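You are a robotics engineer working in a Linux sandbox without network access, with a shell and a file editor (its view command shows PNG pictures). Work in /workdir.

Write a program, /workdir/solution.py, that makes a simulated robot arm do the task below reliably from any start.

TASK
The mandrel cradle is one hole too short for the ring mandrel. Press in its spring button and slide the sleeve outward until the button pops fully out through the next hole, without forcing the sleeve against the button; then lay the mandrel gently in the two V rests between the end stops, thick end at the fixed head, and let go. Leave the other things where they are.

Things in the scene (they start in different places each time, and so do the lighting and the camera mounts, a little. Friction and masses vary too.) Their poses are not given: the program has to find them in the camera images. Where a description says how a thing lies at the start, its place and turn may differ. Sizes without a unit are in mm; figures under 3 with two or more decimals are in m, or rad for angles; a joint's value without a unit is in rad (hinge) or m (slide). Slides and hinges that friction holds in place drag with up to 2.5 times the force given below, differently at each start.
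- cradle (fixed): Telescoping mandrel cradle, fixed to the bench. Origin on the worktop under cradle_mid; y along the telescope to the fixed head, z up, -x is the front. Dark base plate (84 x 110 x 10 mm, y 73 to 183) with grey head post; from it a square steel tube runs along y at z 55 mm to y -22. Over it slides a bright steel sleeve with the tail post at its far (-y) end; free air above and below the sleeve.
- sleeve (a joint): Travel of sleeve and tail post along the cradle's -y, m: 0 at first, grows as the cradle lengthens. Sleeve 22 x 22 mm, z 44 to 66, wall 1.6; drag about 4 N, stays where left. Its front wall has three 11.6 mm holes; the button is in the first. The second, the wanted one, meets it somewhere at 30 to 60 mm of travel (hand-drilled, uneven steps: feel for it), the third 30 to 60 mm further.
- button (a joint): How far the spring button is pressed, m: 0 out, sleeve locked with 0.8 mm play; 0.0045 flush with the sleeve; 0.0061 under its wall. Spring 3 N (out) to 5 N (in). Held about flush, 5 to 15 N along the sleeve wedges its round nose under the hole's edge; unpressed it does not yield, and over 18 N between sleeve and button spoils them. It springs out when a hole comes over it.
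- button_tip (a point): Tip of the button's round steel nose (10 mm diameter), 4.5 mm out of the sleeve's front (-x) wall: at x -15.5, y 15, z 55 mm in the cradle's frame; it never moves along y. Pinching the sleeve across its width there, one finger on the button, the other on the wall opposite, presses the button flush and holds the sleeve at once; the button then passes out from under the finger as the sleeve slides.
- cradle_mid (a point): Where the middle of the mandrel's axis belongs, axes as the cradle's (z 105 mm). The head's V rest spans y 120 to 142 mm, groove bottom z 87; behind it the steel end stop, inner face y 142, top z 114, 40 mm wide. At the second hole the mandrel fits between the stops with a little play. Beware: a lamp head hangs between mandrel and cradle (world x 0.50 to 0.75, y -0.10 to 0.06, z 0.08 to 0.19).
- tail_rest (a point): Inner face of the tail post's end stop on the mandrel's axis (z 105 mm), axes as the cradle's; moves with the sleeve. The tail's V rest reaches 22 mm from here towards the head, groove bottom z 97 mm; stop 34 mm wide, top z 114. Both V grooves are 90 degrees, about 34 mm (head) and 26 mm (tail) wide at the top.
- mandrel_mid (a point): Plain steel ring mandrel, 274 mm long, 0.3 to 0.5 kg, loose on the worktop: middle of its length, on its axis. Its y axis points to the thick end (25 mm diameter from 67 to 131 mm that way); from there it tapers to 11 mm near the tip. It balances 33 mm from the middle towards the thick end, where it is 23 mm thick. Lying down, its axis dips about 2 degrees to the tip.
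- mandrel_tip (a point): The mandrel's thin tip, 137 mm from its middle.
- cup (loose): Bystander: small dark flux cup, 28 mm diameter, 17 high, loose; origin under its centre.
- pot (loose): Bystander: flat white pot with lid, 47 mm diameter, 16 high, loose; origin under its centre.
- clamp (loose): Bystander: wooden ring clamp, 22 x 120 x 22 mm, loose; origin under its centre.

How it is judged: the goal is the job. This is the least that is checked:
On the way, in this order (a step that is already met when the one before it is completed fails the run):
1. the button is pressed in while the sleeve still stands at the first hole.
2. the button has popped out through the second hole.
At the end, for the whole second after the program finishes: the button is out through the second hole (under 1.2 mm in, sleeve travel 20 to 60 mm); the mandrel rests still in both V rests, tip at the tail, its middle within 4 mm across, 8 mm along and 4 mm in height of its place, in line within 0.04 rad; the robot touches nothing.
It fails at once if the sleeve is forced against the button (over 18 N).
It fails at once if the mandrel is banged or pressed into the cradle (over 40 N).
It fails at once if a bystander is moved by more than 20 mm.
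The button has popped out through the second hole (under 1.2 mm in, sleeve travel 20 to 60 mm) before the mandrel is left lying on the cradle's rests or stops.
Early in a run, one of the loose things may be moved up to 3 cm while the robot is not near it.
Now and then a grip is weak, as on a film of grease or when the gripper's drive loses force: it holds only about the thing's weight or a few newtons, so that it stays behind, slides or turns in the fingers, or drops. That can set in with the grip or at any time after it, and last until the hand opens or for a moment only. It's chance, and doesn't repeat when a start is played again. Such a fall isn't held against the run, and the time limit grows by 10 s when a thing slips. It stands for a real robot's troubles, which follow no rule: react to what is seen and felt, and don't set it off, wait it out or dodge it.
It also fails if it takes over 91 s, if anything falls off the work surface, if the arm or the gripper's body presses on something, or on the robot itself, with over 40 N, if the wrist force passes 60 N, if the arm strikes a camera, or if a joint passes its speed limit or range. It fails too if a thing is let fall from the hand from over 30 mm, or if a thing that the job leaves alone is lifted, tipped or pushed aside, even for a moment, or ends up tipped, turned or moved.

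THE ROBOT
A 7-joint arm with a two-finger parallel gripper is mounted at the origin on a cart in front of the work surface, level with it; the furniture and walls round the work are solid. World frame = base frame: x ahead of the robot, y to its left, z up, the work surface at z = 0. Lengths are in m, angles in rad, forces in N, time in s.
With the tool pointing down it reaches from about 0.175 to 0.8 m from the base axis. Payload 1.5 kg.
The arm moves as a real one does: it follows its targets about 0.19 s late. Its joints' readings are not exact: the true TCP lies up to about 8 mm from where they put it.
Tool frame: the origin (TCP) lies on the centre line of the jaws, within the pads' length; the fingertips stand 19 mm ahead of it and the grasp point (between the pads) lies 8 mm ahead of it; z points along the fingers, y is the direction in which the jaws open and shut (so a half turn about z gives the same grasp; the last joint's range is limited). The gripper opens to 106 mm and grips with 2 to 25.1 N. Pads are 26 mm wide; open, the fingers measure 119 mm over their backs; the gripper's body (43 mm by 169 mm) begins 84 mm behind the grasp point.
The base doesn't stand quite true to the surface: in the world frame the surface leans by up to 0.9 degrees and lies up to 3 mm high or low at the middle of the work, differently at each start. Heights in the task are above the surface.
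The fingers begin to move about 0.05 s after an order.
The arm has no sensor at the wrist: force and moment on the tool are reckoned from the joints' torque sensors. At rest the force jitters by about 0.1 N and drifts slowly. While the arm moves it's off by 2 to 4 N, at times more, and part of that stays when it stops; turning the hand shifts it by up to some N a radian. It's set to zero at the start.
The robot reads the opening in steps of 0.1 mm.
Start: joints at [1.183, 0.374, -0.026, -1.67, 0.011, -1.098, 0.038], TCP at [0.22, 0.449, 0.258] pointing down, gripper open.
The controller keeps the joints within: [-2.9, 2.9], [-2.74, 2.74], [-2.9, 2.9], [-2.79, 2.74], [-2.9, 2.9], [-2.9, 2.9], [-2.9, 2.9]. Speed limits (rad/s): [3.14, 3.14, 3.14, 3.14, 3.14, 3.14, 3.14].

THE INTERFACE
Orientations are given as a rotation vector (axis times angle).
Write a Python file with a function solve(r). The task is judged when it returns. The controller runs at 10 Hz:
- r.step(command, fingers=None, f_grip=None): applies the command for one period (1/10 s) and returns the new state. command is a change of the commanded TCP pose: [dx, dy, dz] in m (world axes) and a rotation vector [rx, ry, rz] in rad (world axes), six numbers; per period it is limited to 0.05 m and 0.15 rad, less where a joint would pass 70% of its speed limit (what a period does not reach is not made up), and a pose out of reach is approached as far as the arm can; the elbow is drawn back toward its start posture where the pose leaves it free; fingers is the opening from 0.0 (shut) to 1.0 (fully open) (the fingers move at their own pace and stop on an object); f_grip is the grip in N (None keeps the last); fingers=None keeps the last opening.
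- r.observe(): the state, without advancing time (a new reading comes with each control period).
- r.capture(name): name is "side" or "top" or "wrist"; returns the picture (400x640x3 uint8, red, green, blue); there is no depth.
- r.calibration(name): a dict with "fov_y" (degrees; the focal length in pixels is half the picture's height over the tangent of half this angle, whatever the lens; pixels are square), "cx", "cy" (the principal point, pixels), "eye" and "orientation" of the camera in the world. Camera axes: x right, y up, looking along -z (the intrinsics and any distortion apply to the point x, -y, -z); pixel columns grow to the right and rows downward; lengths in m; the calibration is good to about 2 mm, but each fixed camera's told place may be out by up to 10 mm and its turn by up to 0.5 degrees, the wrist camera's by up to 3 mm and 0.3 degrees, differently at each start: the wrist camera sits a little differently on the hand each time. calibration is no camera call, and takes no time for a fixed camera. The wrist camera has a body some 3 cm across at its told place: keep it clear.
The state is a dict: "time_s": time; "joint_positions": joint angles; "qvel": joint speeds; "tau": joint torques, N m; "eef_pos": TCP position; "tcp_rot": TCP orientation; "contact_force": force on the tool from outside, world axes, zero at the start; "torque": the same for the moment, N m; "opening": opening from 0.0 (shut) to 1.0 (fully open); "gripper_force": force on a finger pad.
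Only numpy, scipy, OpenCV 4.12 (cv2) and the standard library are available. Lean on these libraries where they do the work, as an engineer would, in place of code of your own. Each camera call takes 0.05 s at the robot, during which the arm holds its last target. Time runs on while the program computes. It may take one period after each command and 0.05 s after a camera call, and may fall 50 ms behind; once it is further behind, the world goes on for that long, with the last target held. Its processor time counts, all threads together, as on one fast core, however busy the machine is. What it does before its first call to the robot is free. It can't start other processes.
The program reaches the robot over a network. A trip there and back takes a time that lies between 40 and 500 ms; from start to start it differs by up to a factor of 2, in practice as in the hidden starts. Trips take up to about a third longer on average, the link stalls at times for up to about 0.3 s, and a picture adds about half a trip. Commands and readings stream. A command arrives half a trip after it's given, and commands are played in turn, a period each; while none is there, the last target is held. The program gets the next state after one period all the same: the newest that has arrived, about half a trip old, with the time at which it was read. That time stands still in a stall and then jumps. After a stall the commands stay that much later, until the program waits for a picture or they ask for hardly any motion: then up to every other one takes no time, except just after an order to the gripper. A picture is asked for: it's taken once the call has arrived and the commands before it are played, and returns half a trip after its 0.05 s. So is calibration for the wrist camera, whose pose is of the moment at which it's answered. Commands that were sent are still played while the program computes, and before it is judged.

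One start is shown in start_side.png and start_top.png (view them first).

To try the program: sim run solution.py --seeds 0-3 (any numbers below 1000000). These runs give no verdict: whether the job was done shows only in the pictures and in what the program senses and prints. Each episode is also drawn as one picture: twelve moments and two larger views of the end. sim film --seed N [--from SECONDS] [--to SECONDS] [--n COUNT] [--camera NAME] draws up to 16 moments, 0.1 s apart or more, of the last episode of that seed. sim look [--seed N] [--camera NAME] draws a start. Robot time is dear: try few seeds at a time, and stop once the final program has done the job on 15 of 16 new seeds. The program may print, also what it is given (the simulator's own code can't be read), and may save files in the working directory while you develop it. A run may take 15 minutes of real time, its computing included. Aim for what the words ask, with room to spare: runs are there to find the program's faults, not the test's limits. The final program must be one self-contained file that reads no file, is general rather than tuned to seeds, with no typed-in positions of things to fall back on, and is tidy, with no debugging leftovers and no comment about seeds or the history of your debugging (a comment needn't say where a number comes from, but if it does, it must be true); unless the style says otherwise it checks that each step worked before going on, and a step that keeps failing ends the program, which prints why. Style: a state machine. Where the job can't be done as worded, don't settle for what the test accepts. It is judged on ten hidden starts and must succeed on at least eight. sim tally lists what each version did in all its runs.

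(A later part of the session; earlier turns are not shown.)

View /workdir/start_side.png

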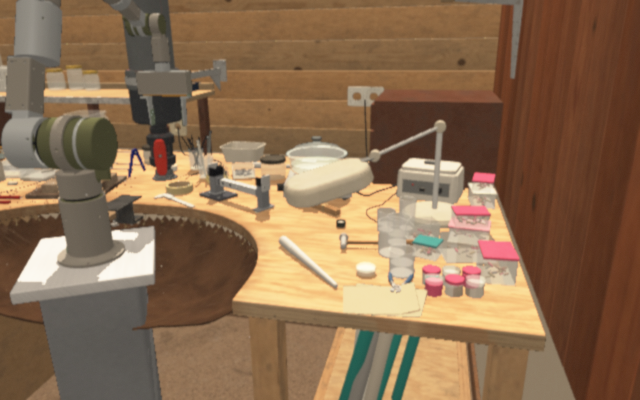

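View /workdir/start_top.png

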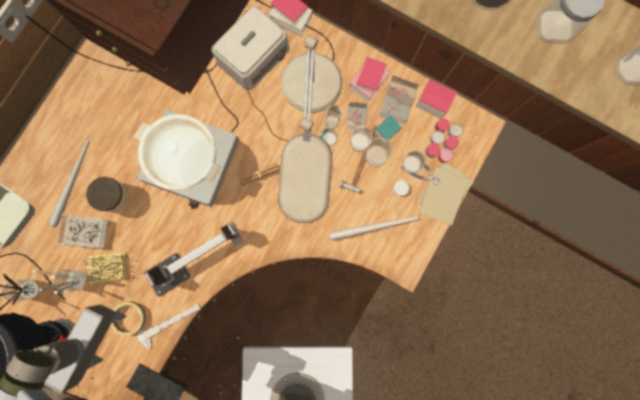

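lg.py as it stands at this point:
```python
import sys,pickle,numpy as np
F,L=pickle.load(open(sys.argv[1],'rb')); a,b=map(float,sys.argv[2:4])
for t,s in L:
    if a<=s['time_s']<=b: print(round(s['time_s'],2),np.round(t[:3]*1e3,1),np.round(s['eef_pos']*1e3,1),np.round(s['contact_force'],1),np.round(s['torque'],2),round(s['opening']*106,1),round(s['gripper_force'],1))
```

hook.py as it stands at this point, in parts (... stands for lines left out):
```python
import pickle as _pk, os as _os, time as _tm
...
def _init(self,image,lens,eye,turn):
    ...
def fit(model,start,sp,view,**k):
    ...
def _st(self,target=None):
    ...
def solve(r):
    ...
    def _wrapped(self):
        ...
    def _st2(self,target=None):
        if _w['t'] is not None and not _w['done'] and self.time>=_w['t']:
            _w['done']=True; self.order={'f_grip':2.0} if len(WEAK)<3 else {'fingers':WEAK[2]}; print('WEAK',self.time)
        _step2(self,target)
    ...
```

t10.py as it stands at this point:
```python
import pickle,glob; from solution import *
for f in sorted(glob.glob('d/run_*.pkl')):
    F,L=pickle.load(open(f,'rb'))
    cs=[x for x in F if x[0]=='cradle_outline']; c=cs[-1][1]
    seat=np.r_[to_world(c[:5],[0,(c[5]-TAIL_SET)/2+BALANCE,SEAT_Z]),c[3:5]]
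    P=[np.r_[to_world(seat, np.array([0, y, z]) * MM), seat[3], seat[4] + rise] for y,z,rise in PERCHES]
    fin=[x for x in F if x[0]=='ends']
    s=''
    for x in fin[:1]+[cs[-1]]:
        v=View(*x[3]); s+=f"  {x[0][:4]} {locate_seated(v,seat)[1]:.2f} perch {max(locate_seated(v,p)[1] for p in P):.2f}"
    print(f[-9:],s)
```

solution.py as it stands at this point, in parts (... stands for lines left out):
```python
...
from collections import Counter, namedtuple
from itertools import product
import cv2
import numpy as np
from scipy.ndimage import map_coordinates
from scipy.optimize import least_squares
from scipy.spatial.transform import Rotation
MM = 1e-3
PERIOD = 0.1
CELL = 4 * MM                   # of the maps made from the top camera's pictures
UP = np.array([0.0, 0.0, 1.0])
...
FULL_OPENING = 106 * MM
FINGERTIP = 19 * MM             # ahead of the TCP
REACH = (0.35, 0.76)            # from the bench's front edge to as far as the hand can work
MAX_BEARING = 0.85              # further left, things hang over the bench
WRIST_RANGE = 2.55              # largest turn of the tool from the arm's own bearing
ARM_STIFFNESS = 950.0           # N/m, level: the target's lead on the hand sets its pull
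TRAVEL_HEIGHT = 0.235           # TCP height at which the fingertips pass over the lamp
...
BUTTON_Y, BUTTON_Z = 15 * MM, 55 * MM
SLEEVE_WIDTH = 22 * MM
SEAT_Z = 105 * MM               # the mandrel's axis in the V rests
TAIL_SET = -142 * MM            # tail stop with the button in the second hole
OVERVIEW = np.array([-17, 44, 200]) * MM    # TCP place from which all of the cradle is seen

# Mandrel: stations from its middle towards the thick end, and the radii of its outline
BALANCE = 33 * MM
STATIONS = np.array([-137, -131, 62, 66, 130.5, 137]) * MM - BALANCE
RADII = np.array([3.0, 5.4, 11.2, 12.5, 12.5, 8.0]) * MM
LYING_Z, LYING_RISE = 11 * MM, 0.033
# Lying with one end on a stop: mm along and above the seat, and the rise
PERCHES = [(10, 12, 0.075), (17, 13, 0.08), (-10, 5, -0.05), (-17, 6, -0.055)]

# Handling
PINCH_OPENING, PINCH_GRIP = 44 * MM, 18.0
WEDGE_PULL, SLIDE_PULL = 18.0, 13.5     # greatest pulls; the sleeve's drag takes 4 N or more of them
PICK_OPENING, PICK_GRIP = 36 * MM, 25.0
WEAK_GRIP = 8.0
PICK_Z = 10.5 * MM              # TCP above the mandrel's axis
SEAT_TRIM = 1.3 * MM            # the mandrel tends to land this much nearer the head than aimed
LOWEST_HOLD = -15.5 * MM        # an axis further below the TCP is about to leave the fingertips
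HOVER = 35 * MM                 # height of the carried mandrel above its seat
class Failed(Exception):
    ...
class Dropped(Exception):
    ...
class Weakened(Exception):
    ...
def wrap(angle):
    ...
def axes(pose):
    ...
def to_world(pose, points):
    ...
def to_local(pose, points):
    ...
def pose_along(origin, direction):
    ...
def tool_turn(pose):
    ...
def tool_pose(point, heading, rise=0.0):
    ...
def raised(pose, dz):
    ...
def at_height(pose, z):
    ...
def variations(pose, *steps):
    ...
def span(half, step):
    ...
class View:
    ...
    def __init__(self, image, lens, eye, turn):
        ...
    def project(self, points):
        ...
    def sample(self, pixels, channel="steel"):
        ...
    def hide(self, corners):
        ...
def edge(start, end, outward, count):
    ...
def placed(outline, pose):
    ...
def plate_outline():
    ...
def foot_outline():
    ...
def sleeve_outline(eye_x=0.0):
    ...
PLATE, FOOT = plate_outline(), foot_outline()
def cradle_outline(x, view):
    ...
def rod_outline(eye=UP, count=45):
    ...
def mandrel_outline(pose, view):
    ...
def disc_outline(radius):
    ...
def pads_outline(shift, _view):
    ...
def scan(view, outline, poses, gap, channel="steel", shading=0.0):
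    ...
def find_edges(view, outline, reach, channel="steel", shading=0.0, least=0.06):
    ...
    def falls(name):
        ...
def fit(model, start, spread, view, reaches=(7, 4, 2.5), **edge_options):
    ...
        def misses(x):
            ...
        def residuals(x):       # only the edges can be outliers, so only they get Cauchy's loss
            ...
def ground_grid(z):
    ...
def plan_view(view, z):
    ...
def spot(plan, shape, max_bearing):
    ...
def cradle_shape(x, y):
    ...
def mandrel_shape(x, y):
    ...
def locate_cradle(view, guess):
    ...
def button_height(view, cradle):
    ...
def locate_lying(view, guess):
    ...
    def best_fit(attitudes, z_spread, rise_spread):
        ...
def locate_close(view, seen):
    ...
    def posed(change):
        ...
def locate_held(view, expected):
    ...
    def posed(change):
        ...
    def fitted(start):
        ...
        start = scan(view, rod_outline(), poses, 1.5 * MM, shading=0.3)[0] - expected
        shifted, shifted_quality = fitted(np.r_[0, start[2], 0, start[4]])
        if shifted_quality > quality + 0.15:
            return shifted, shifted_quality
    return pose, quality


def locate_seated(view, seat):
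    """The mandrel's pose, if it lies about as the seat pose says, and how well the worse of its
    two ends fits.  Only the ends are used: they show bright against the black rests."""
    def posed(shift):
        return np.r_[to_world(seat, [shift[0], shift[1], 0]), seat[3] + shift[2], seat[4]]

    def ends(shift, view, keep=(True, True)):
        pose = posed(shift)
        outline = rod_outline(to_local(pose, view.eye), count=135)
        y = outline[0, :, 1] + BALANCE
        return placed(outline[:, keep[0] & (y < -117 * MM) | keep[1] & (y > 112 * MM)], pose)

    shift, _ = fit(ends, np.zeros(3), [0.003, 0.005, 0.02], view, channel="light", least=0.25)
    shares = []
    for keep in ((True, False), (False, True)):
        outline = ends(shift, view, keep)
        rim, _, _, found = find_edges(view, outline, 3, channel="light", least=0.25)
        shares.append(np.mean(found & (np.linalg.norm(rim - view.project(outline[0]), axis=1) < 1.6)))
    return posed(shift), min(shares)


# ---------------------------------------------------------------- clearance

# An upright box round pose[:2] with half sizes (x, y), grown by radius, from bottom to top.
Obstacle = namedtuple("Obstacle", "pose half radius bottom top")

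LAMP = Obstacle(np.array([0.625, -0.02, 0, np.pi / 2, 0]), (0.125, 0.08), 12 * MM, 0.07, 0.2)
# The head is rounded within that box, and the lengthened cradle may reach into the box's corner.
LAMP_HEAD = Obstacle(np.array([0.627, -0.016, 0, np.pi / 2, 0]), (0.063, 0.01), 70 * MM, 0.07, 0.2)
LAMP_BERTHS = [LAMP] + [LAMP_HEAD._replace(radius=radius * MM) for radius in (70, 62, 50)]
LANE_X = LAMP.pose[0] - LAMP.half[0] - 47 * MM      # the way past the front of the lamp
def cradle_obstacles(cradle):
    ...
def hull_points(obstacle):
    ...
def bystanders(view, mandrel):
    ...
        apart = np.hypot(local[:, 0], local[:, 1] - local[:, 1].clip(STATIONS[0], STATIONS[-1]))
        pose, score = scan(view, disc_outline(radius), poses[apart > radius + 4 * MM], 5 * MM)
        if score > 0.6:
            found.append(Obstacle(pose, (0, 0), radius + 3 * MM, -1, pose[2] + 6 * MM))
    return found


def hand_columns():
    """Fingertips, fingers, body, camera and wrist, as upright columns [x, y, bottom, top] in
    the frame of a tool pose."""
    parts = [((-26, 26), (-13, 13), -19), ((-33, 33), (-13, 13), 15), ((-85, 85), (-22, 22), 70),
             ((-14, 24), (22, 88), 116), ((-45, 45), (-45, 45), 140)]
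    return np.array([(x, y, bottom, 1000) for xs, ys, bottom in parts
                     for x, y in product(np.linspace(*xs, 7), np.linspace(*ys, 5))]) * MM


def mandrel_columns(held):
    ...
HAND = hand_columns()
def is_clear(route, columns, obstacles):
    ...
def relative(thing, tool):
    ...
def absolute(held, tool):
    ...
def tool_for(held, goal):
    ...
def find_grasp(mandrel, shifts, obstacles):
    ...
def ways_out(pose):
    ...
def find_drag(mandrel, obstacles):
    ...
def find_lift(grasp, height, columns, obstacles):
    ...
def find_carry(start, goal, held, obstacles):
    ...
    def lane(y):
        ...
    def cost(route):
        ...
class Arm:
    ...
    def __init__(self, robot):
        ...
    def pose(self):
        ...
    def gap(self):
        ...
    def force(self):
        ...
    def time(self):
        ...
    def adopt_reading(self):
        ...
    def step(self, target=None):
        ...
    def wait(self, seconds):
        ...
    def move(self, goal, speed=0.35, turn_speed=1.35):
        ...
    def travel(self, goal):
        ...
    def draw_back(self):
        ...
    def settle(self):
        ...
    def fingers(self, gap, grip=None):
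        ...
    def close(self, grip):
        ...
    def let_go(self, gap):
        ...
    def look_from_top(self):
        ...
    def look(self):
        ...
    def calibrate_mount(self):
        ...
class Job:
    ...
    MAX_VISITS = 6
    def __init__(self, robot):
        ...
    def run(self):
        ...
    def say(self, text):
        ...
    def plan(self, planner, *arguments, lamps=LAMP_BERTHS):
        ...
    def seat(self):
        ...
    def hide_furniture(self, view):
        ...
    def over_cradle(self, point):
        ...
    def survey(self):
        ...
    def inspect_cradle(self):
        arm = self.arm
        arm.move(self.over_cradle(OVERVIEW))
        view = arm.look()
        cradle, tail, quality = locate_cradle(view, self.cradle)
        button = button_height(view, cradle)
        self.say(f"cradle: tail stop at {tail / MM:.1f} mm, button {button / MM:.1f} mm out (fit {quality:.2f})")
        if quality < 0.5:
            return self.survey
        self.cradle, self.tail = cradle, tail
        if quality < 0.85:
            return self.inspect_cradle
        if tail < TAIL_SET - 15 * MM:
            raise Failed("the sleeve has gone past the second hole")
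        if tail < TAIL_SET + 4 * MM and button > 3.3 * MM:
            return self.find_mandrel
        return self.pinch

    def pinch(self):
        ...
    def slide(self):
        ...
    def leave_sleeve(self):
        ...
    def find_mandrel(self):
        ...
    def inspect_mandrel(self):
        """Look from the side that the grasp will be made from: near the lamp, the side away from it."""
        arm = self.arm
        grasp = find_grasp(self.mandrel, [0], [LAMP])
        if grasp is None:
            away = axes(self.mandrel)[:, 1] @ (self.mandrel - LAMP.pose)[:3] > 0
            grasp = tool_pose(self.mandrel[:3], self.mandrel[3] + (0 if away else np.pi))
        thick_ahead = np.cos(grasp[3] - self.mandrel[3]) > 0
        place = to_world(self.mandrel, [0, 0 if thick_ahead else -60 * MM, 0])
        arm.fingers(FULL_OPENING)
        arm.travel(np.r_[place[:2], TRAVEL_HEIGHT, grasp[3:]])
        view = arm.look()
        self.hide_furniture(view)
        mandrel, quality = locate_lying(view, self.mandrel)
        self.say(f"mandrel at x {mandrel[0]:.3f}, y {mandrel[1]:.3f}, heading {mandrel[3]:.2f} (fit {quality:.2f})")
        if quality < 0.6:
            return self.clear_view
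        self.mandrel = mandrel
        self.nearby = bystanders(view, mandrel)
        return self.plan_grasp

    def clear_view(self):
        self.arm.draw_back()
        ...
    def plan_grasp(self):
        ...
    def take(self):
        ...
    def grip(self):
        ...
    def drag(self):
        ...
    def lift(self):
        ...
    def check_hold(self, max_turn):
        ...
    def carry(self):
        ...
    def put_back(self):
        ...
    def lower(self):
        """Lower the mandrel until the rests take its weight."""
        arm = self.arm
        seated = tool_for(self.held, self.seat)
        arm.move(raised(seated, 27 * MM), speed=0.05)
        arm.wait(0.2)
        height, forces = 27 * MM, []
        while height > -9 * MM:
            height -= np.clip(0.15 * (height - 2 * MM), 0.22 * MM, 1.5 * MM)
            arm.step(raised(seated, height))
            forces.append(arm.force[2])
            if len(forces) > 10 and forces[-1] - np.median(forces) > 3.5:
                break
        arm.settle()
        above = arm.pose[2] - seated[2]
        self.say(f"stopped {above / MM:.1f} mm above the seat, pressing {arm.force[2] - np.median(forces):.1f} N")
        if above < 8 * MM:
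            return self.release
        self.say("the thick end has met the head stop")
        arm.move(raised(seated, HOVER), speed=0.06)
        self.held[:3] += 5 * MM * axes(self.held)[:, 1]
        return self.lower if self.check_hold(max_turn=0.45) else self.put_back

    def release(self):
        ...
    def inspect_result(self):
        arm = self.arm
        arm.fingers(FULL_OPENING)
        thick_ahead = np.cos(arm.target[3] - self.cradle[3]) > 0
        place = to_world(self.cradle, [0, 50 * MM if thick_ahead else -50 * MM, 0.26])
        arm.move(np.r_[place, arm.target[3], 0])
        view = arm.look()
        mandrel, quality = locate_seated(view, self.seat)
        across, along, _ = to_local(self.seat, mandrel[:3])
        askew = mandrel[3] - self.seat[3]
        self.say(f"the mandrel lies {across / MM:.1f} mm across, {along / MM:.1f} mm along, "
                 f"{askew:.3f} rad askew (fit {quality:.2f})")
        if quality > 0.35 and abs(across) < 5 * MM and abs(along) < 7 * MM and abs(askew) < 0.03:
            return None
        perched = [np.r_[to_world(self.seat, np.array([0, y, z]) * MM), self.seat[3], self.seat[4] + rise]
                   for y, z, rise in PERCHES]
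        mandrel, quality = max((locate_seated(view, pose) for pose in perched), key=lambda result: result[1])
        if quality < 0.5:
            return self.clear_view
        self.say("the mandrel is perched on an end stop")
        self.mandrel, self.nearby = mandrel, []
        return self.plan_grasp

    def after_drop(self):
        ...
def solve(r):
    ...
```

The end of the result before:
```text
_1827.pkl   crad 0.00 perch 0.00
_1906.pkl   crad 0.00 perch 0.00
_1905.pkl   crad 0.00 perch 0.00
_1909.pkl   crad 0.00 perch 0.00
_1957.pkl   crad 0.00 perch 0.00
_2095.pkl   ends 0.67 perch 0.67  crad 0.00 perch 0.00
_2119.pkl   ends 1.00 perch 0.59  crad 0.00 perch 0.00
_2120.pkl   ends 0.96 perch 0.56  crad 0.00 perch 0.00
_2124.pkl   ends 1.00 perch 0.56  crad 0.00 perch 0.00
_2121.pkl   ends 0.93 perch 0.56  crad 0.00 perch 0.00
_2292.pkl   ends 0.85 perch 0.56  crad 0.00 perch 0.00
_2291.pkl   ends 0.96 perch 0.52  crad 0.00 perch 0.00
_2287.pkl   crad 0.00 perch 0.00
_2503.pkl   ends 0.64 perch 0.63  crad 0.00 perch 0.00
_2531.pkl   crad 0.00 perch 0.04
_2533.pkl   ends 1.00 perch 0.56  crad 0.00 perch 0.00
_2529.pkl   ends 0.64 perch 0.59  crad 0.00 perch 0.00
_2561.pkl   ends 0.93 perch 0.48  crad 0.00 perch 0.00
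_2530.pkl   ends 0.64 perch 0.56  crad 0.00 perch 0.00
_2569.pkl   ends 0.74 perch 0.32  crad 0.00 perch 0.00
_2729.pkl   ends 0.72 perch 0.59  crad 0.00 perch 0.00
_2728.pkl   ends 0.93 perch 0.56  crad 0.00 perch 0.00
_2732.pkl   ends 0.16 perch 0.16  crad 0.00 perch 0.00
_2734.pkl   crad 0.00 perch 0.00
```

```bash
cd /workdir; cat solution.py hook.py | sed "s/@WEAK@/('carry',1.0)/; s/'f_grip':2.0/'f_grip':5.0/" > dev_a.py
mk(){ cat solution.py hook.py | sed "s/@WEAK@/None/" > $1; cat >> $1 <<E
_lo=Job.lower; _n=[0]
def lower(self):
    if not _n[0]: self.held[:3]+=$2*axes(self.held)[:,1]
    _n[0]+=1
    return _lo(self)
Job.lower=lower
E
}
mk dev_b.py 0.012; mk dev_c.py -0.011
(sim run dev_a.py --seeds 110 >o1 & sim run dev_b.py --seeds 111 >o2 & sim run dev_c.py --seeds 112 >o3 & wait); cat o1 o2 o3
```

```text
seed 110: ran (59.03 s, 1.56 s of it while the program computed)
  peaks (forces smoothed over 0.04 s; joint_speed as a share of its limit): {'wrist_N': 15.62, 'joint_speed': 0.61}
  printed:
      3.0 s  cradle: tail stop at -108.3 mm, button 4.3 mm out (fit 1.00)
      6.1 s  pinched 22.1 mm with 18 N
      9.6 s  the sleeve is caught after 34.3 mm; drag 9.6 N, greatest pull 15.6 N
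     12.6 s  cradle: tail stop at -142.0 mm, button 4.0 mm out (fit 1.00)
     17.9 s  mandrel at x 0.550, y -0.266, heading 0.38 (fit 1.00)
     23.4 s  gripped 21.7 mm with 25 N
     25.8 s  in the hand it has slid 0.1 mm and turned 0.00 rad (fit 1.00)
    WEAK 26.8
     27.0 s  the grip has weakened
     27.0 s  putting the mandrel back
     34.3 s  mandrel at x 0.551, y -0.269, heading 0.35 (fit 1.00)
     38.8 s  gripped 21.7 mm with 25 N
     41.2 s  in the hand it has slid 0.4 mm and turned 0.00 rad (fit 1.00)
     48.7 s  in the hand it has slid 0.4 mm and turned 0.00 rad (fit 0.85)
     54.7 s  stopped -1.4 mm above the seat, pressing 11.6 N
     57.7 s  the mandrel lies -0.4 mm across, 1.6 mm along, 0.001 rad askew (fit 0.64)
     57.7 s  done: the mandrel lies in the lengthened cradle
    /workdir/d/run_1799215957_2915.pkl
seed 110 drawn, picture: /workdir/pics/film_29_110.png
1 run
seed 111: stopped at 51.42 s: the arm or the gripper's body pressed on something with over 40 N (gripper body/arm wrist3 on casserole_lid_c1) (51.42 s, 2.02 s of it while the program computed)
  peaks (forces smoothed over 0.04 s; joint_speed as a share of its limit): {'wrist_N': 40.61, 'joint_speed': 0.6}
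  printed:
      3.5 s  cradle: tail stop at -107.8 mm, button 4.3 mm out (fit 1.00)
      6.7 s  pinched 22.0 mm with 18 N
     10.2 s  the sleeve is caught after 33.8 mm; drag 10.7 N, greatest pull 15.3 N
     13.2 s  cradle: tail stop at -141.7 mm, button 4.4 mm out (fit 1.00)
     19.6 s  mandrel at x 0.478, y -0.160, heading 1.45 (fit 1.00)
     25.5 s  gripped 21.7 mm with 25 N
     28.8 s  in the hand it has slid 0.3 mm and turned 0.01 rad (fit 1.00)
     35.0 s  in the hand it has slid 1.7 mm and turned 0.05 rad (fit 0.97)
     39.0 s  stopped 3.0 mm above the seat, pressing 7.0 N
     42.1 s  the mandrel lies -1.7 mm across, -0.2 mm along, 0.047 rad askew (fit 0.04)
     48.9 s  mandrel at x 0.538, y 0.361, heading 1.53 (fit 1.00)
    /workdir/d/run_1799215947_2920.pkl
seed 111 drawn, picture: /workdir/pics/film_30_111.png
1 run
seed 112: ran (51.28 s, 1.57 s of it while the program computed)
  peaks (forces smoothed over 0.04 s; joint_speed as a share of its limit): {'wrist_N': 16.35, 'joint_speed': 0.59}
  printed:
      2.9 s  cradle: tail stop at -107.8 mm, button 4.1 mm out (fit 1.00)
      5.8 s  pinched 22.0 mm with 18 N
     10.3 s  the sleeve is caught after 34.5 mm; drag 13.1 N, greatest pull 19.2 N
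     13.4 s  cradle: tail stop at -142.6 mm, button 4.4 mm out (fit 1.00)
     20.1 s  mandrel at x 0.500, y -0.112, heading 1.43 (fit 1.00)
     26.2 s  gripped 18.3 mm with 25 N
     26.2 s  drawing the mandrel out to where it can be grasped
     31.2 s  mandrel at x 0.482, y -0.164, heading 1.43 (fit 1.00)
     35.8 s  gripped 21.7 mm with 25 N
     38.9 s  in the hand it has slid 0.6 mm and turned 0.02 rad (fit 1.00)
     44.0 s  in the hand it has slid 0.4 mm and turned 0.04 rad (fit 0.86)
     46.8 s  stopped 7.4 mm above the seat, pressing 6.4 N
     49.9 s  the mandrel lies 0.6 mm across, 0.0 mm along, 0.001 rad askew (fit 0.52)
     49.9 s  done: the mandrel lies in the lengthened cradle
    /workdir/d/run_1799215948_2918.pkl
seed 112 drawn, picture: /workdir/pics/film_28_112.png
1 run
```

```bash
cd /workdir; sim film --seed 111 --from 38 --to 42 --n 12 --camera wrist; python3 -c "
import cv2,numpy as np,glob
b=np.vstack([cv2.imread(f'pics/{n}.png')[675:] for n in ('film_30_111','film_28_112')]); a=cv2.imread(glob.glob('pics/part_*_111.png')[0]); cv2.imwrite('m.png',np.vstack([a,b]))"; python3 lg.py d/run_1799215948_2918.pkl 6 10.4 | awk '{print}' | cut -c1-100 | tail -42
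```

View /workdir/m.png

```text
picture: /workdir/pics/part_3_111.png
6.29 [419.8 273.9  57.4] [417.  281.4  57.3] [ 1.9  3.  -4. ] [ 0.34 -0.48 -0.12] 22.0 18.0
6.4 [420.4 272.4  57.4] [417.  281.4  57.3] [-0.4  5.4 -2.3] [ 0.68 -0.11 -0.24] 22.0 18.0
6.48 [421.  270.9  57.4] [417.  281.3  57.3] [-2.1  7.5 -1.1] [ 1.    0.22 -0.26] 22.0 18.0
6.6 [421.5 269.5  57.4] [417.1 281.3  57.3] [-3.3  9.2  0.3] [ 1.37  0.55 -0.29] 22.0 18.0
6.69 [422.1 268.   57.4] [417.1 281.3  57.3] [-4.1 10.8 -0.2] [ 1.66  0.73 -0.32] 22.0 18.0
6.8 [422.7 266.5  57.4] [417.1 281.2  57.3] [-4.6 12.6 -0.1] [ 1.95  0.92 -0.31] 22.0 18.0
6.9 [422.8 266.1  57.4] [417.2 281.   57.3] [-4.9 13.1  0.3] [ 2.08  0.96 -0.39] 22.0 18.0
7.0 [422.9 266.   57.4] [417.7 279.7  57.3] [-4.9 13.6  1.6] [ 2.09  0.8  -0.22] 22.0 18.0
7.1 [423.4 264.6  57.4] [418.1 278.8  57.4] [-5.  14.5  1.4] [ 2.27  0.98 -0.21] 22.0 18.0
7.2 [423.7 263.8  57.4] [418.1 278.6  57.3] [-5.3 15.9  2.1] [ 2.4   0.96 -0.08] 22.0 18.0
7.3 [423.7 263.6  57.4] [418.1 278.6  57.3] [-5.4 16.   1.8] [ 2.39  0.98 -0.12] 22.1 18.0
7.4 [423.8 263.6  57.4] [418.2 278.3  57.3] [-5.6 16.2  2.3] [ 2.46  1.02 -0.14] 22.0 18.0
7.5 [423.9 263.3  57.4] [418.7 277.3  57.4] [-4.6 14.5  1.9] [ 2.18  0.86 -0.22] 22.1 18.0
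7.6 [424.3 262.2  57.5] [420.3 273.   57.4] [-4.5  9.3 -0.9] [ 1.9   0.77 -0.42] 22.0 18.0
7.7 [424.8 260.7  57.5] [420.6 272.   57.4] [-3.8  9.2 -0.8] [ 1.85  0.69 -0.35] 22.0 18.0
7.78 [425.4 259.2  57.5] [420.7 271.9  57.4] [-4.5  9.6 -0.4] [ 1.92  0.77 -0.36] 22.0 18.0
7.9 [426.  257.7  57.5] [421.1 270.8  57.4] [-5.4  9.5  1.6] [ 1.85  0.65 -0.47] 22.0 18.0
8.0 [426.5 256.3  57.5] [421.7 269.4  57.4] [-5.4  9.3  2.1] [ 1.77  0.53 -0.52] 22.0 18.0
8.07 [427.1 254.8  57.5] [422.1 268.3  57.4] [-5.9  9.1  1.5] [ 1.81  0.65 -0.56] 22.0 18.0
8.2 [427.7 253.3  57.5] [422.8 266.4  57.5] [-6.4  9.4  0.7] [ 1.93  0.82 -0.57] 22.0 18.0
8.29 [428.2 251.8  57.5] [423.3 265.2  57.5] [-5.4 10.1  0.5] [ 1.98  0.8  -0.34] 22.0 18.0
8.4 [428.8 250.3  57.5] [423.9 263.7  57.5] [-4.7 10.6  0.4] [ 1.99  0.78 -0.26] 22.0 18.0
8.47 [429.4 248.8  57.5] [424.3 262.5  57.5] [-4.8 10.6  1. ] [ 1.94  0.69 -0.24] 22.0 18.0
8.58 [429.9 247.5  57.5] [424.9 260.9  57.5] [-4.6 10.6  1. ] [ 2.    0.74 -0.21] 22.0 18.0
8.7 [430.4 246.   57.5] [425.6 259.2  57.5] [-4.7 10.   1.3] [ 1.91  0.65 -0.29] 22.0 18.0
8.8 [431.  244.5  57.6] [426.2 257.7  57.5] [-6.  10.   2.3] [ 1.86  0.6  -0.41] 22.0 18.0
8.9 [431.2 244.   57.6] [426.7 256.3  57.6] [-5.   9.9  2.3] [ 1.87  0.59 -0.34] 22.0 18.0
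9.0 [431.4 243.6  57.6] [427.4 254.5  57.6] [-4.1  9.   1.3] [ 1.79  0.59 -0.33] 22.0 18.0
9.09 [431.5 243.1  57.6] [428.6 251.3  57.6] [-2.4  5.5 -0.1] [ 1.39  0.28 -0.3 ] 22.0 18.0
9.2 [431.7 242.6  57.6] [428.9 250.6  57.6] [-2.5  7.9  0.3] [ 1.66  0.36 -0.1 ] 22.0 18.0
9.3 [431.9 242.2  57.6] [428.9 250.6  57.6] [-2.9  8.7  0.9] [ 1.78  0.49 -0.09] 22.0 18.0
9.38 [432.1 241.7  57.6] [428.9 250.6  57.6] [-3.6  9.1  0.9] [ 1.79  0.51 -0.17] 22.0 18.0
9.5 [432.2 241.2  57.6] [428.9 250.5  57.6] [-3.5  9.5  1.1] [ 1.86  0.58 -0.19] 22.0 18.0
9.6 [432.4 240.8  57.6] [429.1 250.1  57.6] [-3.9  9.2  0.7] [ 1.88  0.65 -0.25] 22.0 18.0
9.68 [432.6 240.3  57.6] [429.3 249.7  57.6] [-4.2  9.1  1.7] [ 1.8   0.52 -0.28] 22.0 18.0
9.8 [432.8 239.8  57.6] [429.4 249.3  57.6] [-4.2  8.9  1.8] [ 1.84  0.56 -0.36] 22.0 18.0
9.89 [433.  239.4  57.6] [429.4 249.3  57.6] [-4.5  9.4  1.9] [ 1.88  0.64 -0.38] 22.0 18.0
9.99 [433.1 238.9  57.6] [429.4 249.3  57.6] [-4.8  9.9  1.9] [ 1.96  0.71 -0.38] 22.0 18.0
10.08 [433.3 238.4  57.6] [429.4 249.2  57.6] [-5.  10.6  2.1] [ 2.02  0.75 -0.33] 22.0 18.0
10.2 [433.5 238.   57.6] [429.4 249.2  57.6] [-5.2 11.3  2. ] [ 2.1   0.81 -0.34] 22.0 18.0
10.29 [433.7 237.5  57.6] [429.5 249.2  57.6] [-5.4 12.   2. ] [ 2.16  0.84 -0.32] 22.0 18.0
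10.4 [433.2 238.8  57.6] [429.5 249.2  57.6] [-5.6 12.6  2.5] [ 2.24  0.92 -0.35] 22.0 18.0
```

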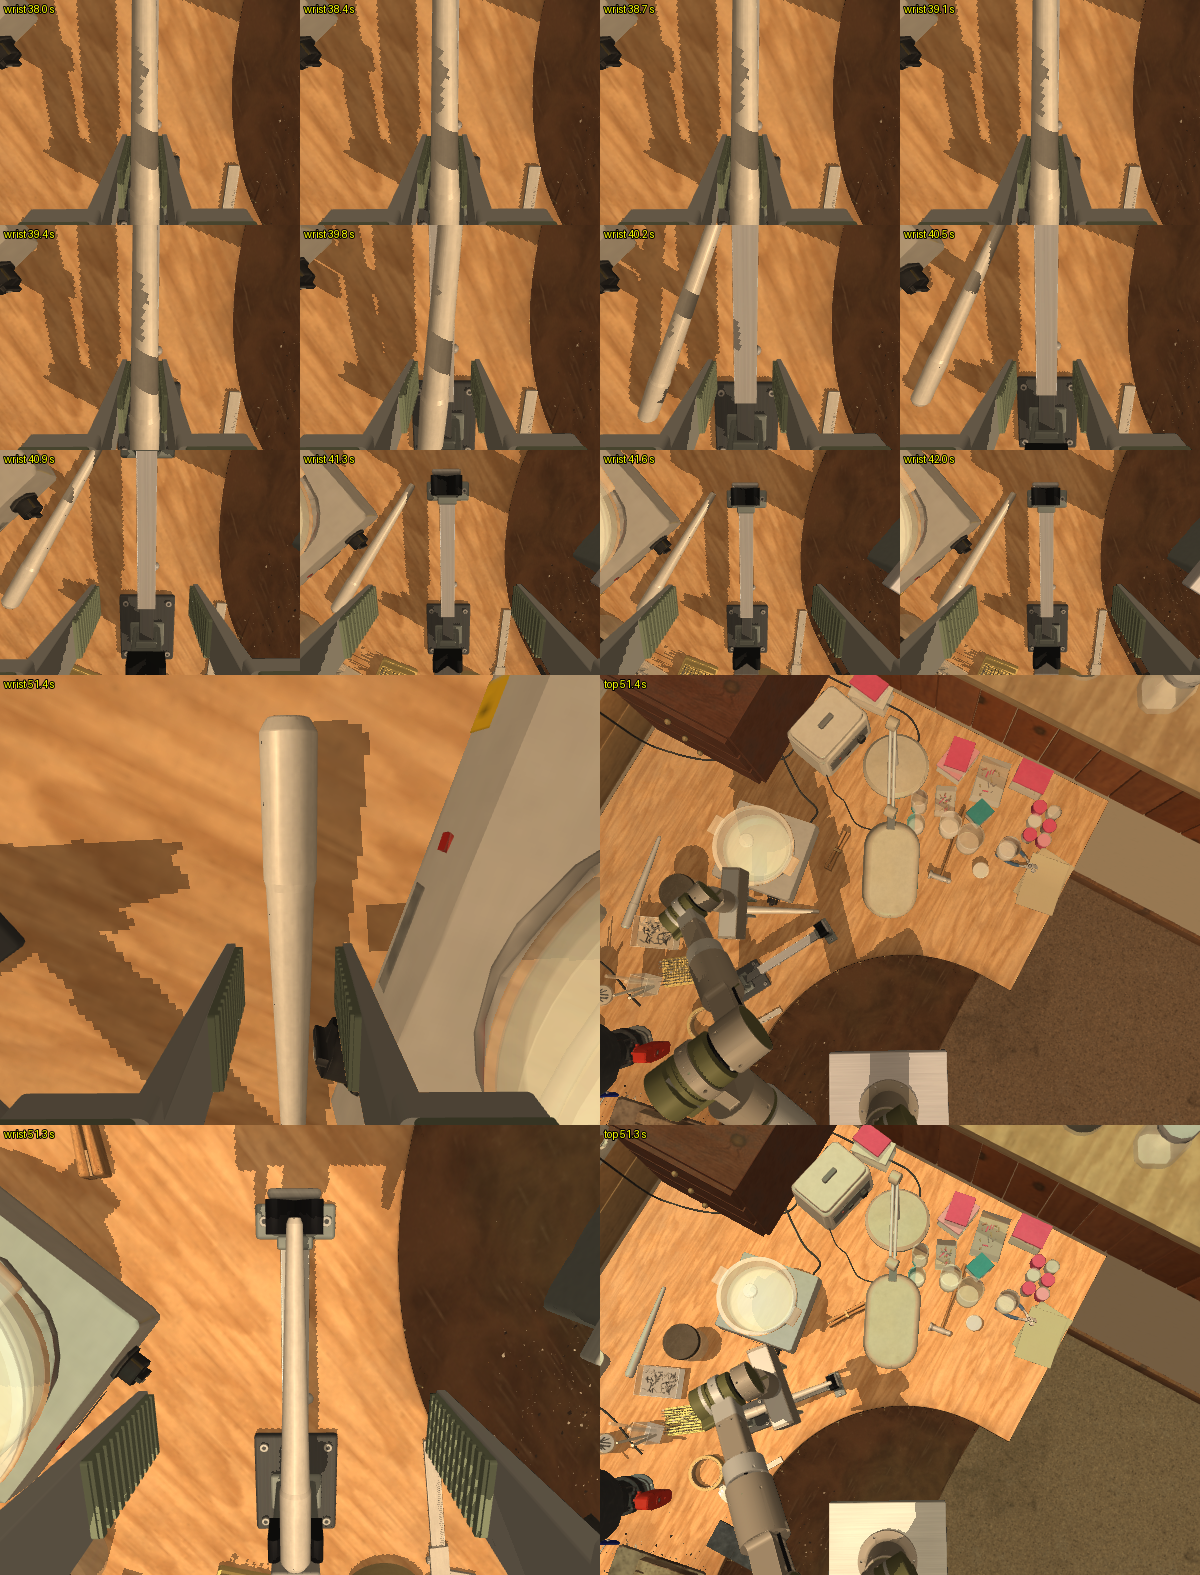

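```bash
cd /workdir; python3 - <<'E'
exec(open('ed.py').read())
between("def locate_seated(","# ---------------------------------------------------------------- clearance",'''def locate_seated(view, seat):
    """The mandrel's pose, if it lies about as the seat pose says, and how well the worst fits of
    its two ends and of the end face under the camera.  They show bright against the black rests."""
    def posed(shift):
        return np.r_[to_world(seat, [shift[0], shift[1], 0]), seat[3] + shift[2], seat[4]]

    def outline_of(shift):
        return rod_outline(to_local(posed(shift), view.eye), count=135)

    points, _, outward = outline_of(np.zeros(3))
    tip, butt = points[:, 1] + BALANCE < -117 * MM, points[:, 1] + BALANCE > 112 * MM
    near_face = outward[:, 1] * to_local(seat, view.eye)[1] > 0
    options = {"channel": "light", "least": 0.25}
    shift, _ = fit(lambda shift, _: placed(outline_of(shift)[:, tip | butt], posed(shift)), np.zeros(3),
                   [0.003, 0.005, 0.02], view, **options)
    outline = placed(outline_of(shift), posed(shift))
    rim, _, _, found = find_edges(view, outline, 3, **options)
    fits = found & (np.linalg.norm(rim - view.project(outline[0]), axis=1) < 2)
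    return posed(shift), min(fits[part].mean() for part in (tip, butt, near_face))


''')
rep("if above < 8 * MM","if above < 6.5 * MM")
rep("WEDGE_PULL, SLIDE_PULL = 18.0, 13.5     # greatest pulls; the sleeve's drag takes 4 N or more of them","WEDGE_PULL, SLIDE_PULL = 20.0, 15.0     # greatest pulls as read; the sleeve's drag takes 4 to 10 N of them")
rep('''def hand_columns():''','''def large_things(plan, height):
    """The big grey things in a map, as obstacles of the height."""
    mask = cv2.morphologyEx((plan > 0.15).astype(np.uint8), cv2.MORPH_OPEN, np.ones((17, 17)))
    ground, found = ground_grid(0.0), []
    for contour in cv2.findContours(mask, cv2.RETR_EXTERNAL, cv2.CHAIN_APPROX_SIMPLE)[0]:
        corners = ground[contour[:, 0, 1], contour[:, 0, 0], :2].astype(np.float32)
        centre, size, angle = cv2.minAreaRect(corners)
        found.append(Obstacle(np.r_[centre, 0, np.radians(angle + 90), 0], np.array(size) / 2, 20 * MM, -1, height))
    return found


def hand_columns():''')
rep('''        self.nearby = bystanders(view, mandrel)
''','''        self.nearby = bystanders(view, mandrel)
        if mandrel[1] > LAMP.pose[1] + LAMP.half[1]:    # dropped by the cradle, with tall things behind it
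            self.hide_furniture(self.first_view)
            self.nearby += large_things(plan_view(self.first_view, 60 * MM), height=0.16)
''')
save()
E
python3 t10.py | grep ends; sim look --seed 111 --camera top; python3 - <<'E'
import pickle,glob,os; from solution import *
o=pickle.load(open('d/p0.pkl','rb')); c=o['top'][1]
im=cv2.imread(max(glob.glob('pics/look_*'),key=os.path.getmtime))
v=View(im[:,:,::-1],c,c['eye'],Rotation.from_rotvec(c['orientation']).as_matrix())
F,L=pickle.load(open(glob.glob('d/run_*2920.pkl')[0],'rb')); cr=[x for x in F if x[0]=='cradle_outline'][-1][1][:5]
for t in [LAMP_HEAD]+cradle_obstacles(cr): v.hide(hull_points(t))
T=large_things(plan_view(v,.06),.16); m=np.array([.538,.361,.011,1.53,.03])
ob=[LAMP]+cradle_obstacles(cr)+T; print(find_grasp(m,[0],ob),find_drag(m,ob))
for t in T: P=hull_points(t._replace(bottom=.06,top=.06)); cv2.polylines(im,[cv2.convexHull(v.project(P).round().astype('i4'))],True,(0,0,255))
cv2.imwrite('m.png',im)
E
```

View /workdir/m.png

```text
_2095.pkl   ends 0.67 perch 0.67  crad 0.00 perch 0.00
_2119.pkl   ends 1.00 perch 0.64  crad 0.00 perch 0.00
_2120.pkl   ends 0.96 perch 0.59  crad 0.00 perch 0.00
_2124.pkl   ends 1.00 perch 0.56  crad 0.00 perch 0.00
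_2121.pkl   ends 0.93 perch 0.56  crad 0.00 perch 0.00
_2292.pkl   ends 0.85 perch 0.63  crad 0.00 perch 0.00
_2291.pkl   ends 0.96 perch 0.52  crad 0.00 perch 0.00
_2503.pkl   ends 0.89 perch 0.64  crad 0.00 perch 0.00
_2533.pkl   ends 1.00 perch 0.56  crad 0.00 perch 0.00
_2529.pkl   ends 0.64 perch 0.64  crad 0.00 perch 0.00
_2561.pkl   ends 0.93 perch 0.63  crad 0.00 perch 0.00
_2530.pkl   ends 0.96 perch 0.56  crad 0.00 perch 0.00
_2569.pkl   ends 0.74 perch 0.00  crad 0.00 perch 0.00
_2729.pkl   ends 0.72 perch 0.59  crad 0.00 perch 0.00
_2728.pkl   ends 0.93 perch 0.59  crad 0.00 perch 0.00
_2732.pkl   ends 0.16 perch 0.16  crad 0.00 perch 0.00
_2920.pkl   ends 0.00 perch 0.00  crad 0.00 perch 0.00
_2918.pkl   ends 0.67 perch 0.26  crad 0.00 perch 0.00
_2915.pkl   ends 0.64 perch 0.64  crad 0.00 perch 0.00
picture: /workdir/pics/look_53.png
None None
```

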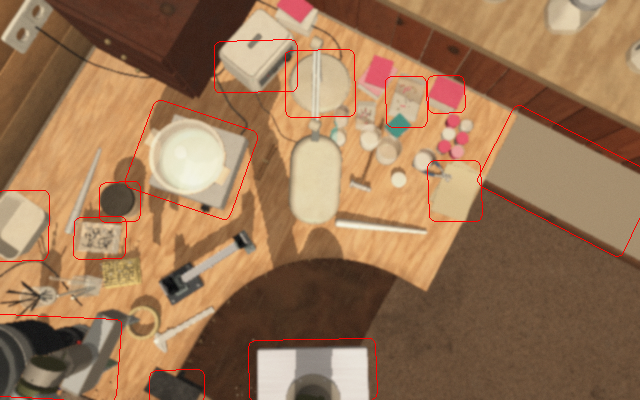

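```bash
cd /workdir; python3 - <<'E'
import pickle,glob; from solution import *
ims=[]
for n in ('2918','2915','2529','2095'):
    F,L=pickle.load(open(glob.glob(f'd/run_*{n}.pkl')[0],'rb')); c=[x for x in F if x[0]=='cradle_outline'][-1][1]
    seat=np.r_[to_world(c[:5],[0,(c[5]-TAIL_SET)/2+BALANCE-SEAT_TRIM,SEAT_Z]),c[3:5]]
    x=[x for x in F if x[0]=='ends'][0]; v=View(*x[3]); m,q=locate_seated(v,seat); print(n,to_local(seat,m[:3])*1e3,q)
    im=cv2.resize(x[3][0][:,270:390,::-1],None,fx=3,fy=3,interpolation=cv2.INTER_CUBIC)
    for p in v.project(mandrel_outline(m,v)[0]): cv2.circle(im,tuple(((p-[270,0])*3+1).round().astype(int)),1,(0,0,255),-1)
    ims.append(im)
cv2.imwrite('m.png',np.hstack(ims))
E
```

View /workdir/m.png

```text
2918 [ 5.84651912e-01  1.71478436e-03 -2.24356470e-15] 0.0
2915 [-3.79347871e-01  1.58044821e+00  6.33834146e-15] 0.64
2529 [ 2.47979895e-01  2.11544755e+00 -6.42263121e-15] 0.64
2095 [9.69277192e-01 2.18450012e-01 5.39719235e-15] 0.6666666666666666
```

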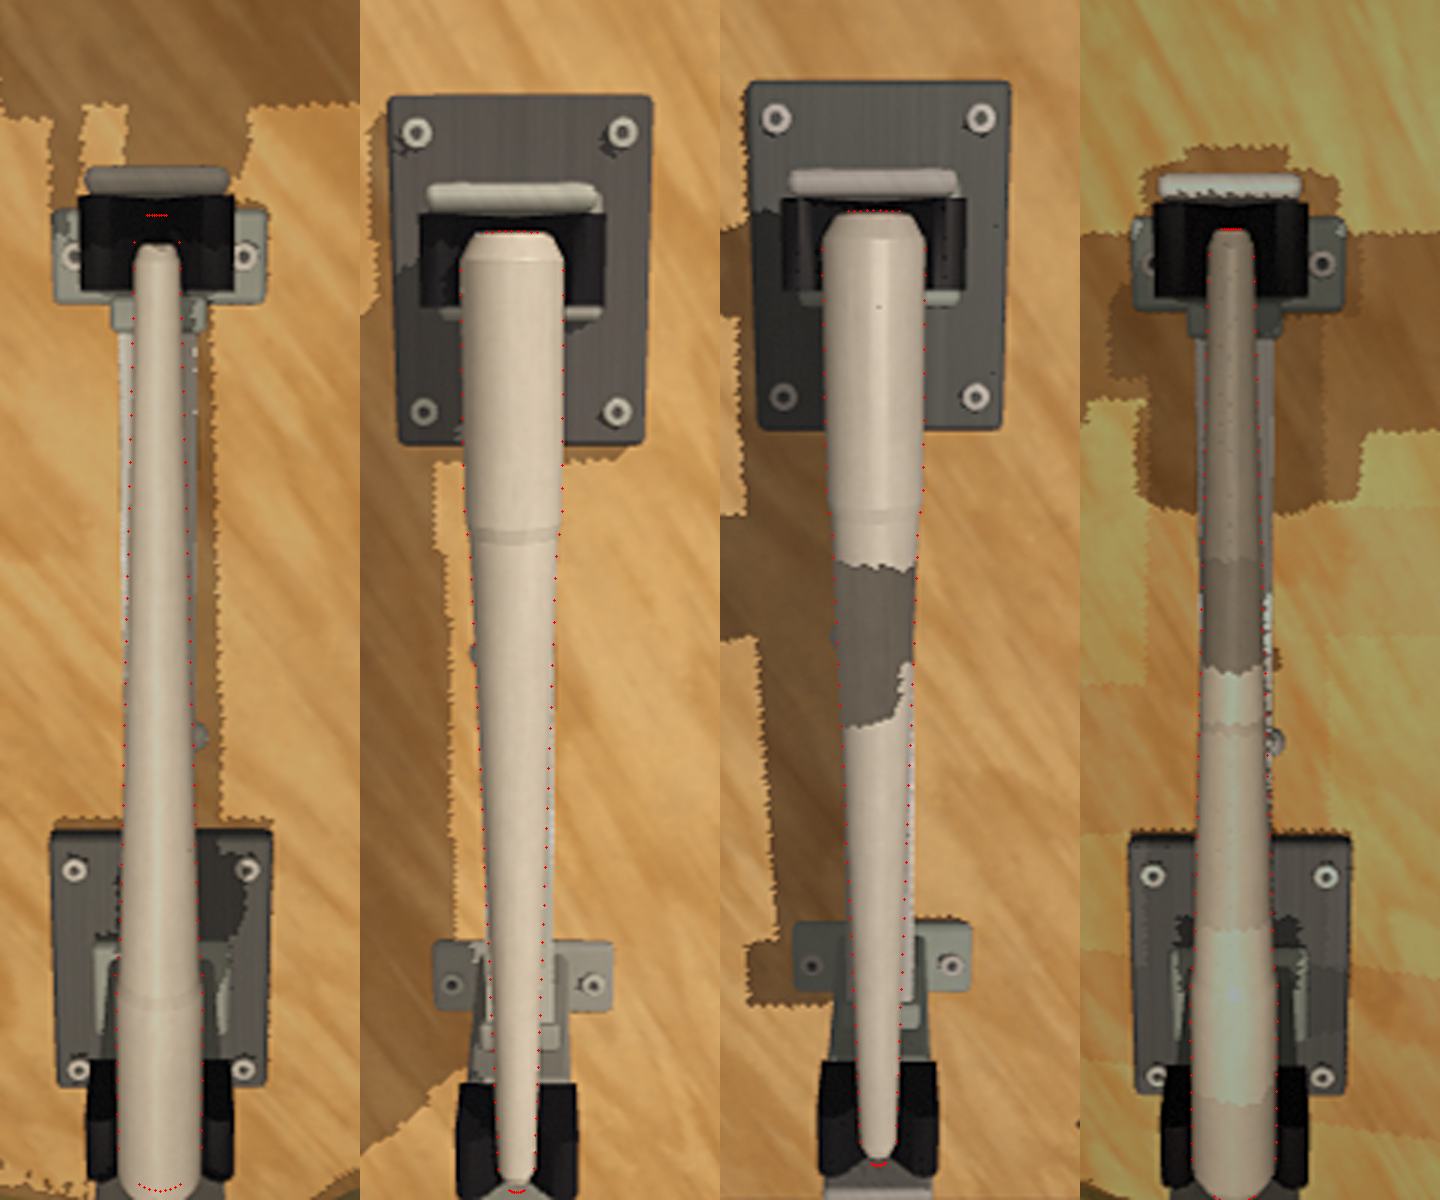

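```bash
cd /workdir; python3 - <<'E'
exec(open('ed.py').read())
rep("PERCHES = [(10, 12, 0.075),","PERCHES = [(8, 6, 0.04), (11, 12, 0.075),")
rep("abs(along) < 7 * MM","abs(along - SEAT_TRIM) < 5.5 * MM")
rep('''        if quality < 0.5:
            return self.clear_view
        self.say("the mandrel is perched''','''        if quality < 0.35:
            return self.clear_view
        self.say("the mandrel is perched''')
save()
E
python3 t10.py | grep -E "2918|2732|2920"; awk 'length>120' solution.py; python3 -m pyflakes solution.py 2>/dev/null; sim run solution.py --seeds 200-203; sim run solution.py --seeds 204-207
```

```text
_2732.pkl   ends 0.16 perch 0.16  crad 0.00 perch 0.00
_2920.pkl   ends 0.00 perch 0.00  crad 0.00 perch 0.00
_2918.pkl   ends 0.67 perch 0.56  crad 0.00 perch 0.00
seed 200: ran (47.96 s, 1.35 s of it while the program computed)
  peaks (forces smoothed over 0.04 s; joint_speed as a share of its limit): {'wrist_N': 12.18, 'joint_speed': 0.56}
  printed:
      3.1 s  cradle: tail stop at -108.7 mm, button 4.3 mm out (fit 1.00)
      6.0 s  pinched 22.0 mm with 18 N
      9.0 s  the sleeve is caught after 34.0 mm; drag 6.4 N, greatest pull 11.9 N
     11.9 s  cradle: tail stop at -143.2 mm, button 4.1 mm out (fit 1.00)
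     18.9 s  mandrel at x 0.518, y -0.261, heading -1.84 (fit 1.00)
     25.1 s  gripped 21.9 mm with 25 N
     28.3 s  in the hand it has slid 0.8 mm and turned 0.02 rad (fit 1.00)
     38.2 s  in the hand it has slid 0.6 mm and turned 0.03 rad (fit 0.88)
     43.6 s  stopped 0.3 mm above the seat, pressing 11.4 N
     46.6 s  the mandrel lies -0.5 mm across, 2.7 mm along, 0.001 rad askew (fit 0.93)
     46.6 s  done: the mandrel lies in the lengthened cradle
seed 201: ran (59.68 s, 1.61 s of it while the program computed)
  peaks (forces smoothed over 0.04 s; joint_speed as a share of its limit): {'wrist_N': 16.41, 'joint_speed': 0.59}
  printed:
      3.1 s  cradle: tail stop at -108.5 mm, button 4.0 mm out (fit 1.00)
      6.9 s  pinched 22.0 mm with 18 N
     10.8 s  the sleeve is caught after 33.9 mm; drag 8.3 N, greatest pull 13.4 N
     13.8 s  cradle: tail stop at -142.6 mm, button 3.9 mm out (fit 1.00)
     21.3 s  mandrel at x 0.506, y -0.302, heading -2.72 (fit 1.00)
     27.6 s  gripped 23.9 mm with 25 N
     27.6 s  drawing the mandrel out to where it can be grasped
     32.2 s  mandrel at x 0.468, y -0.312, heading -2.72 (fit 1.00)
     36.9 s  gripped 21.9 mm with 25 N
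     39.5 s  in the hand it has slid 0.4 mm and turned 0.02 rad (fit 1.00)
     49.8 s  in the hand it has slid 0.2 mm and turned 0.03 rad (fit 0.88)
     55.2 s  stopped -0.5 mm above the seat, pressing 10.8 N
     58.3 s  the mandrel lies -0.2 mm across, 2.1 mm along, 0.002 rad askew (fit 0.96)
     58.3 s  done: the mandrel lies in the lengthened cradle
seed 202: ran (50.94 s, 1.38 s of it while the program computed)
  peaks (forces smoothed over 0.04 s; joint_speed as a share of its limit): {'wrist_N': 13.29, 'joint_speed': 0.59}
  printed:
      4.0 s  cradle: tail stop at -107.8 mm, button 4.1 mm out (fit 1.00)
      7.2 s  pinched 21.9 mm with 18 N
     10.3 s  the sleeve is caught after 34.3 mm; drag 7.4 N, greatest pull 13.8 N
     13.1 s  cradle: tail stop at -143.0 mm, button 4.1 mm out (fit 1.00)
     20.1 s  mandrel at x 0.472, y -0.244, heading -2.08 (fit 1.00)
     26.7 s  gripped 21.5 mm with 18 N
     29.8 s  in the hand it has slid 3.4 mm and turned 0.01 rad (fit 0.82)
     40.3 s  in the hand it has slid 0.3 mm and turned 0.01 rad (fit 0.69)
     46.5 s  stopped -1.6 mm above the seat, pressing 11.7 N
     49.6 s  the mandrel lies 0.2 mm across, 5.1 mm along, 0.001 rad askew (fit 1.00)
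     49.6 s  done: the mandrel lies in the lengthened cradle
seed 203: ran (47.34 s, 1.38 s of it while the program computed)
  peaks (forces smoothed over 0.04 s; joint_speed as a share of its limit): {'wrist_N': 12.42, 'joint_speed': 0.53}
  printed:
      3.0 s  cradle: tail stop at -107.8 mm, button 4.3 mm out (fit 1.00)
      6.4 s  pinched 21.9 mm with 18 N
      9.9 s  the sleeve is caught after 34.2 mm; drag 6.9 N, greatest pull 13.3 N
     12.8 s  cradle: tail stop at -142.0 mm, button 4.3 mm out (fit 1.00)
     19.2 s  mandrel at x 0.570, y -0.288, heading -1.44 (fit 1.00)
     25.2 s  gripped 21.6 mm with 25 N
     27.8 s  in the hand it has slid 0.2 mm and turned 0.03 rad (fit 1.00)
     37.0 s  in the hand it has slid 0.3 mm and turned 0.02 rad (fit 0.93)
     43.1 s  stopped -1.2 mm above the seat, pressing 10.6 N
     46.0 s  the mandrel lies 0.0 mm across, 2.8 mm along, 0.001 rad askew (fit 0.96)
     46.0 s  done: the mandrel lies in the lengthened cradle
seed 200 drawn, picture: /workdir/pics/film_34_200.png
seed 201 drawn, picture: /workdir/pics/film_34_201.png
seed 202 drawn, picture: /workdir/pics/film_34_202.png
seed 203 drawn, picture: /workdir/pics/film_34_203.png
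4 run
seed 204: ran (46.28 s, 1.29 s of it while the program computed)
  peaks (forces smoothed over 0.04 s; joint_speed as a share of its limit): {'wrist_N': 16.32, 'joint_speed': 0.54}
  printed:
      3.4 s  cradle: tail stop at -107.0 mm, button 4.3 mm out (fit 1.00)
      6.4 s  pinched 21.9 mm with 18 N
      9.6 s  the sleeve is caught after 34.6 mm; drag 5.2 N, greatest pull 14.1 N
     12.4 s  cradle: tail stop at -141.9 mm, button 4.2 mm out (fit 1.00)
     18.7 s  mandrel at x 0.576, y -0.346, heading -1.47 (fit 1.00)
     25.2 s  gripped 21.6 mm with 25 N
     27.8 s  in the hand it has slid 1.2 mm and turned 0.03 rad (fit 1.00)
     36.5 s  in the hand it has slid 0.4 mm and turned 0.03 rad (fit 0.95)
     41.9 s  stopped -0.1 mm above the seat, pressing 11.3 N
     44.9 s  the mandrel lies -0.0 mm across, 2.6 mm along, 0.001 rad askew (fit 0.84)
     44.9 s  done: the mandrel lies in the lengthened cradle
seed 205: ran (41.79 s, 1.27 s of it while the program computed)
  peaks (forces smoothed over 0.04 s; joint_speed as a share of its limit): {'wrist_N': 16.11, 'joint_speed': 0.54}
  printed:
      3.1 s  cradle: tail stop at -107.6 mm, button 4.1 mm out (fit 1.00)
      6.1 s  pinched 21.9 mm with 18 N
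     10.3 s  the sleeve is caught after 34.1 mm; drag 10.1 N, greatest pull 16.6 N
     13.0 s  cradle: tail stop at -141.5 mm, button 4.4 mm out (fit 1.00)
     19.1 s  mandrel at x 0.479, y -0.162, heading 1.68 (fit 1.00)
     24.2 s  gripped 21.9 mm with 25 N
     26.8 s  in the hand it has slid 2.6 mm and turned 0.02 rad (fit 1.00)
     31.5 s  in the hand it has slid 4.0 mm and turned 0.07 rad (fit 0.86)
     37.4 s  stopped -1.7 mm above the seat, pressing 9.5 N
     40.4 s  the mandrel lies 0.4 mm across, 2.7 mm along, 0.001 rad askew (fit 0.74)
     40.4 s  done: the mandrel lies in the lengthened cradle
seed 206: ran (52.84 s, 1.53 s of it while the program computed)
  peaks (forces smoothed over 0.04 s; joint_speed as a share of its limit): {'wrist_N': 14.22, 'joint_speed': 0.56}
  printed:
      3.2 s  cradle: tail stop at -108.8 mm, button 4.2 mm out (fit 1.00)
      6.1 s  pinched 22.0 mm with 18 N
     10.1 s  the sleeve is caught after 33.7 mm; drag 9.7 N, greatest pull 14.9 N
     13.2 s  cradle: tail stop at -142.8 mm, button 4.4 mm out (fit 1.00)
     19.4 s  mandrel at x 0.513, y -0.143, heading 1.83 (fit 1.00)
     25.7 s  gripped 19.7 mm with 25 N
     25.7 s  drawing the mandrel out to where it can be grasped
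     30.5 s  mandrel at x 0.494, y -0.177, heading 1.83 (fit 1.00)
     35.3 s  gripped 21.6 mm with 25 N
     37.7 s  in the hand it has slid 0.7 mm and turned 0.00 rad (fit 1.00)
     42.8 s  in the hand it has slid 0.0 mm and turned 0.08 rad (fit 0.91)
     48.4 s  stopped -0.5 mm above the seat, pressing 10.6 N
     51.5 s  the mandrel lies 0.4 mm across, 1.6 mm along, 0.000 rad askew (fit 0.96)
     51.5 s  done: the mandrel lies in the lengthened cradle
seed 207: ran (41.69 s, 1.27 s of it while the program computed)
  peaks (forces smoothed over 0.04 s; joint_speed as a share of its limit): {'wrist_N': 13.15, 'joint_speed': 0.58}
  printed:
      3.0 s  cradle: tail stop at -108.6 mm, button 4.4 mm out (fit 1.00)
      6.3 s  pinched 22.0 mm with 18 N
      9.5 s  the sleeve is caught after 33.7 mm; drag 8.4 N, greatest pull 13.4 N
     12.5 s  cradle: tail stop at -142.1 mm, button 4.4 mm out (fit 1.00)
     18.4 s  mandrel at x 0.516, y -0.226, heading 2.17 (fit 1.00)
     24.4 s  gripped 21.9 mm with 25 N
     26.8 s  in the hand it has slid 0.9 mm and turned 0.00 rad (fit 1.00)
     32.1 s  in the hand it has slid 2.2 mm and turned 0.08 rad (fit 0.89)
     37.3 s  stopped 0.7 mm above the seat, pressing 10.3 N
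     40.3 s  the mandrel lies 2.3 mm across, 1.8 mm along, 0.000 rad askew (fit 0.67)
     40.3 s  done: the mandrel lies in the lengthened cradle
seed 204 drawn, picture: /workdir/pics/film_38_204.png
seed 205 drawn, picture: /workdir/pics/film_38_205.png
seed 206 drawn, picture: /workdir/pics/film_38_206.png
seed 207 drawn, picture: /workdir/pics/film_38_207.png
4 run
```

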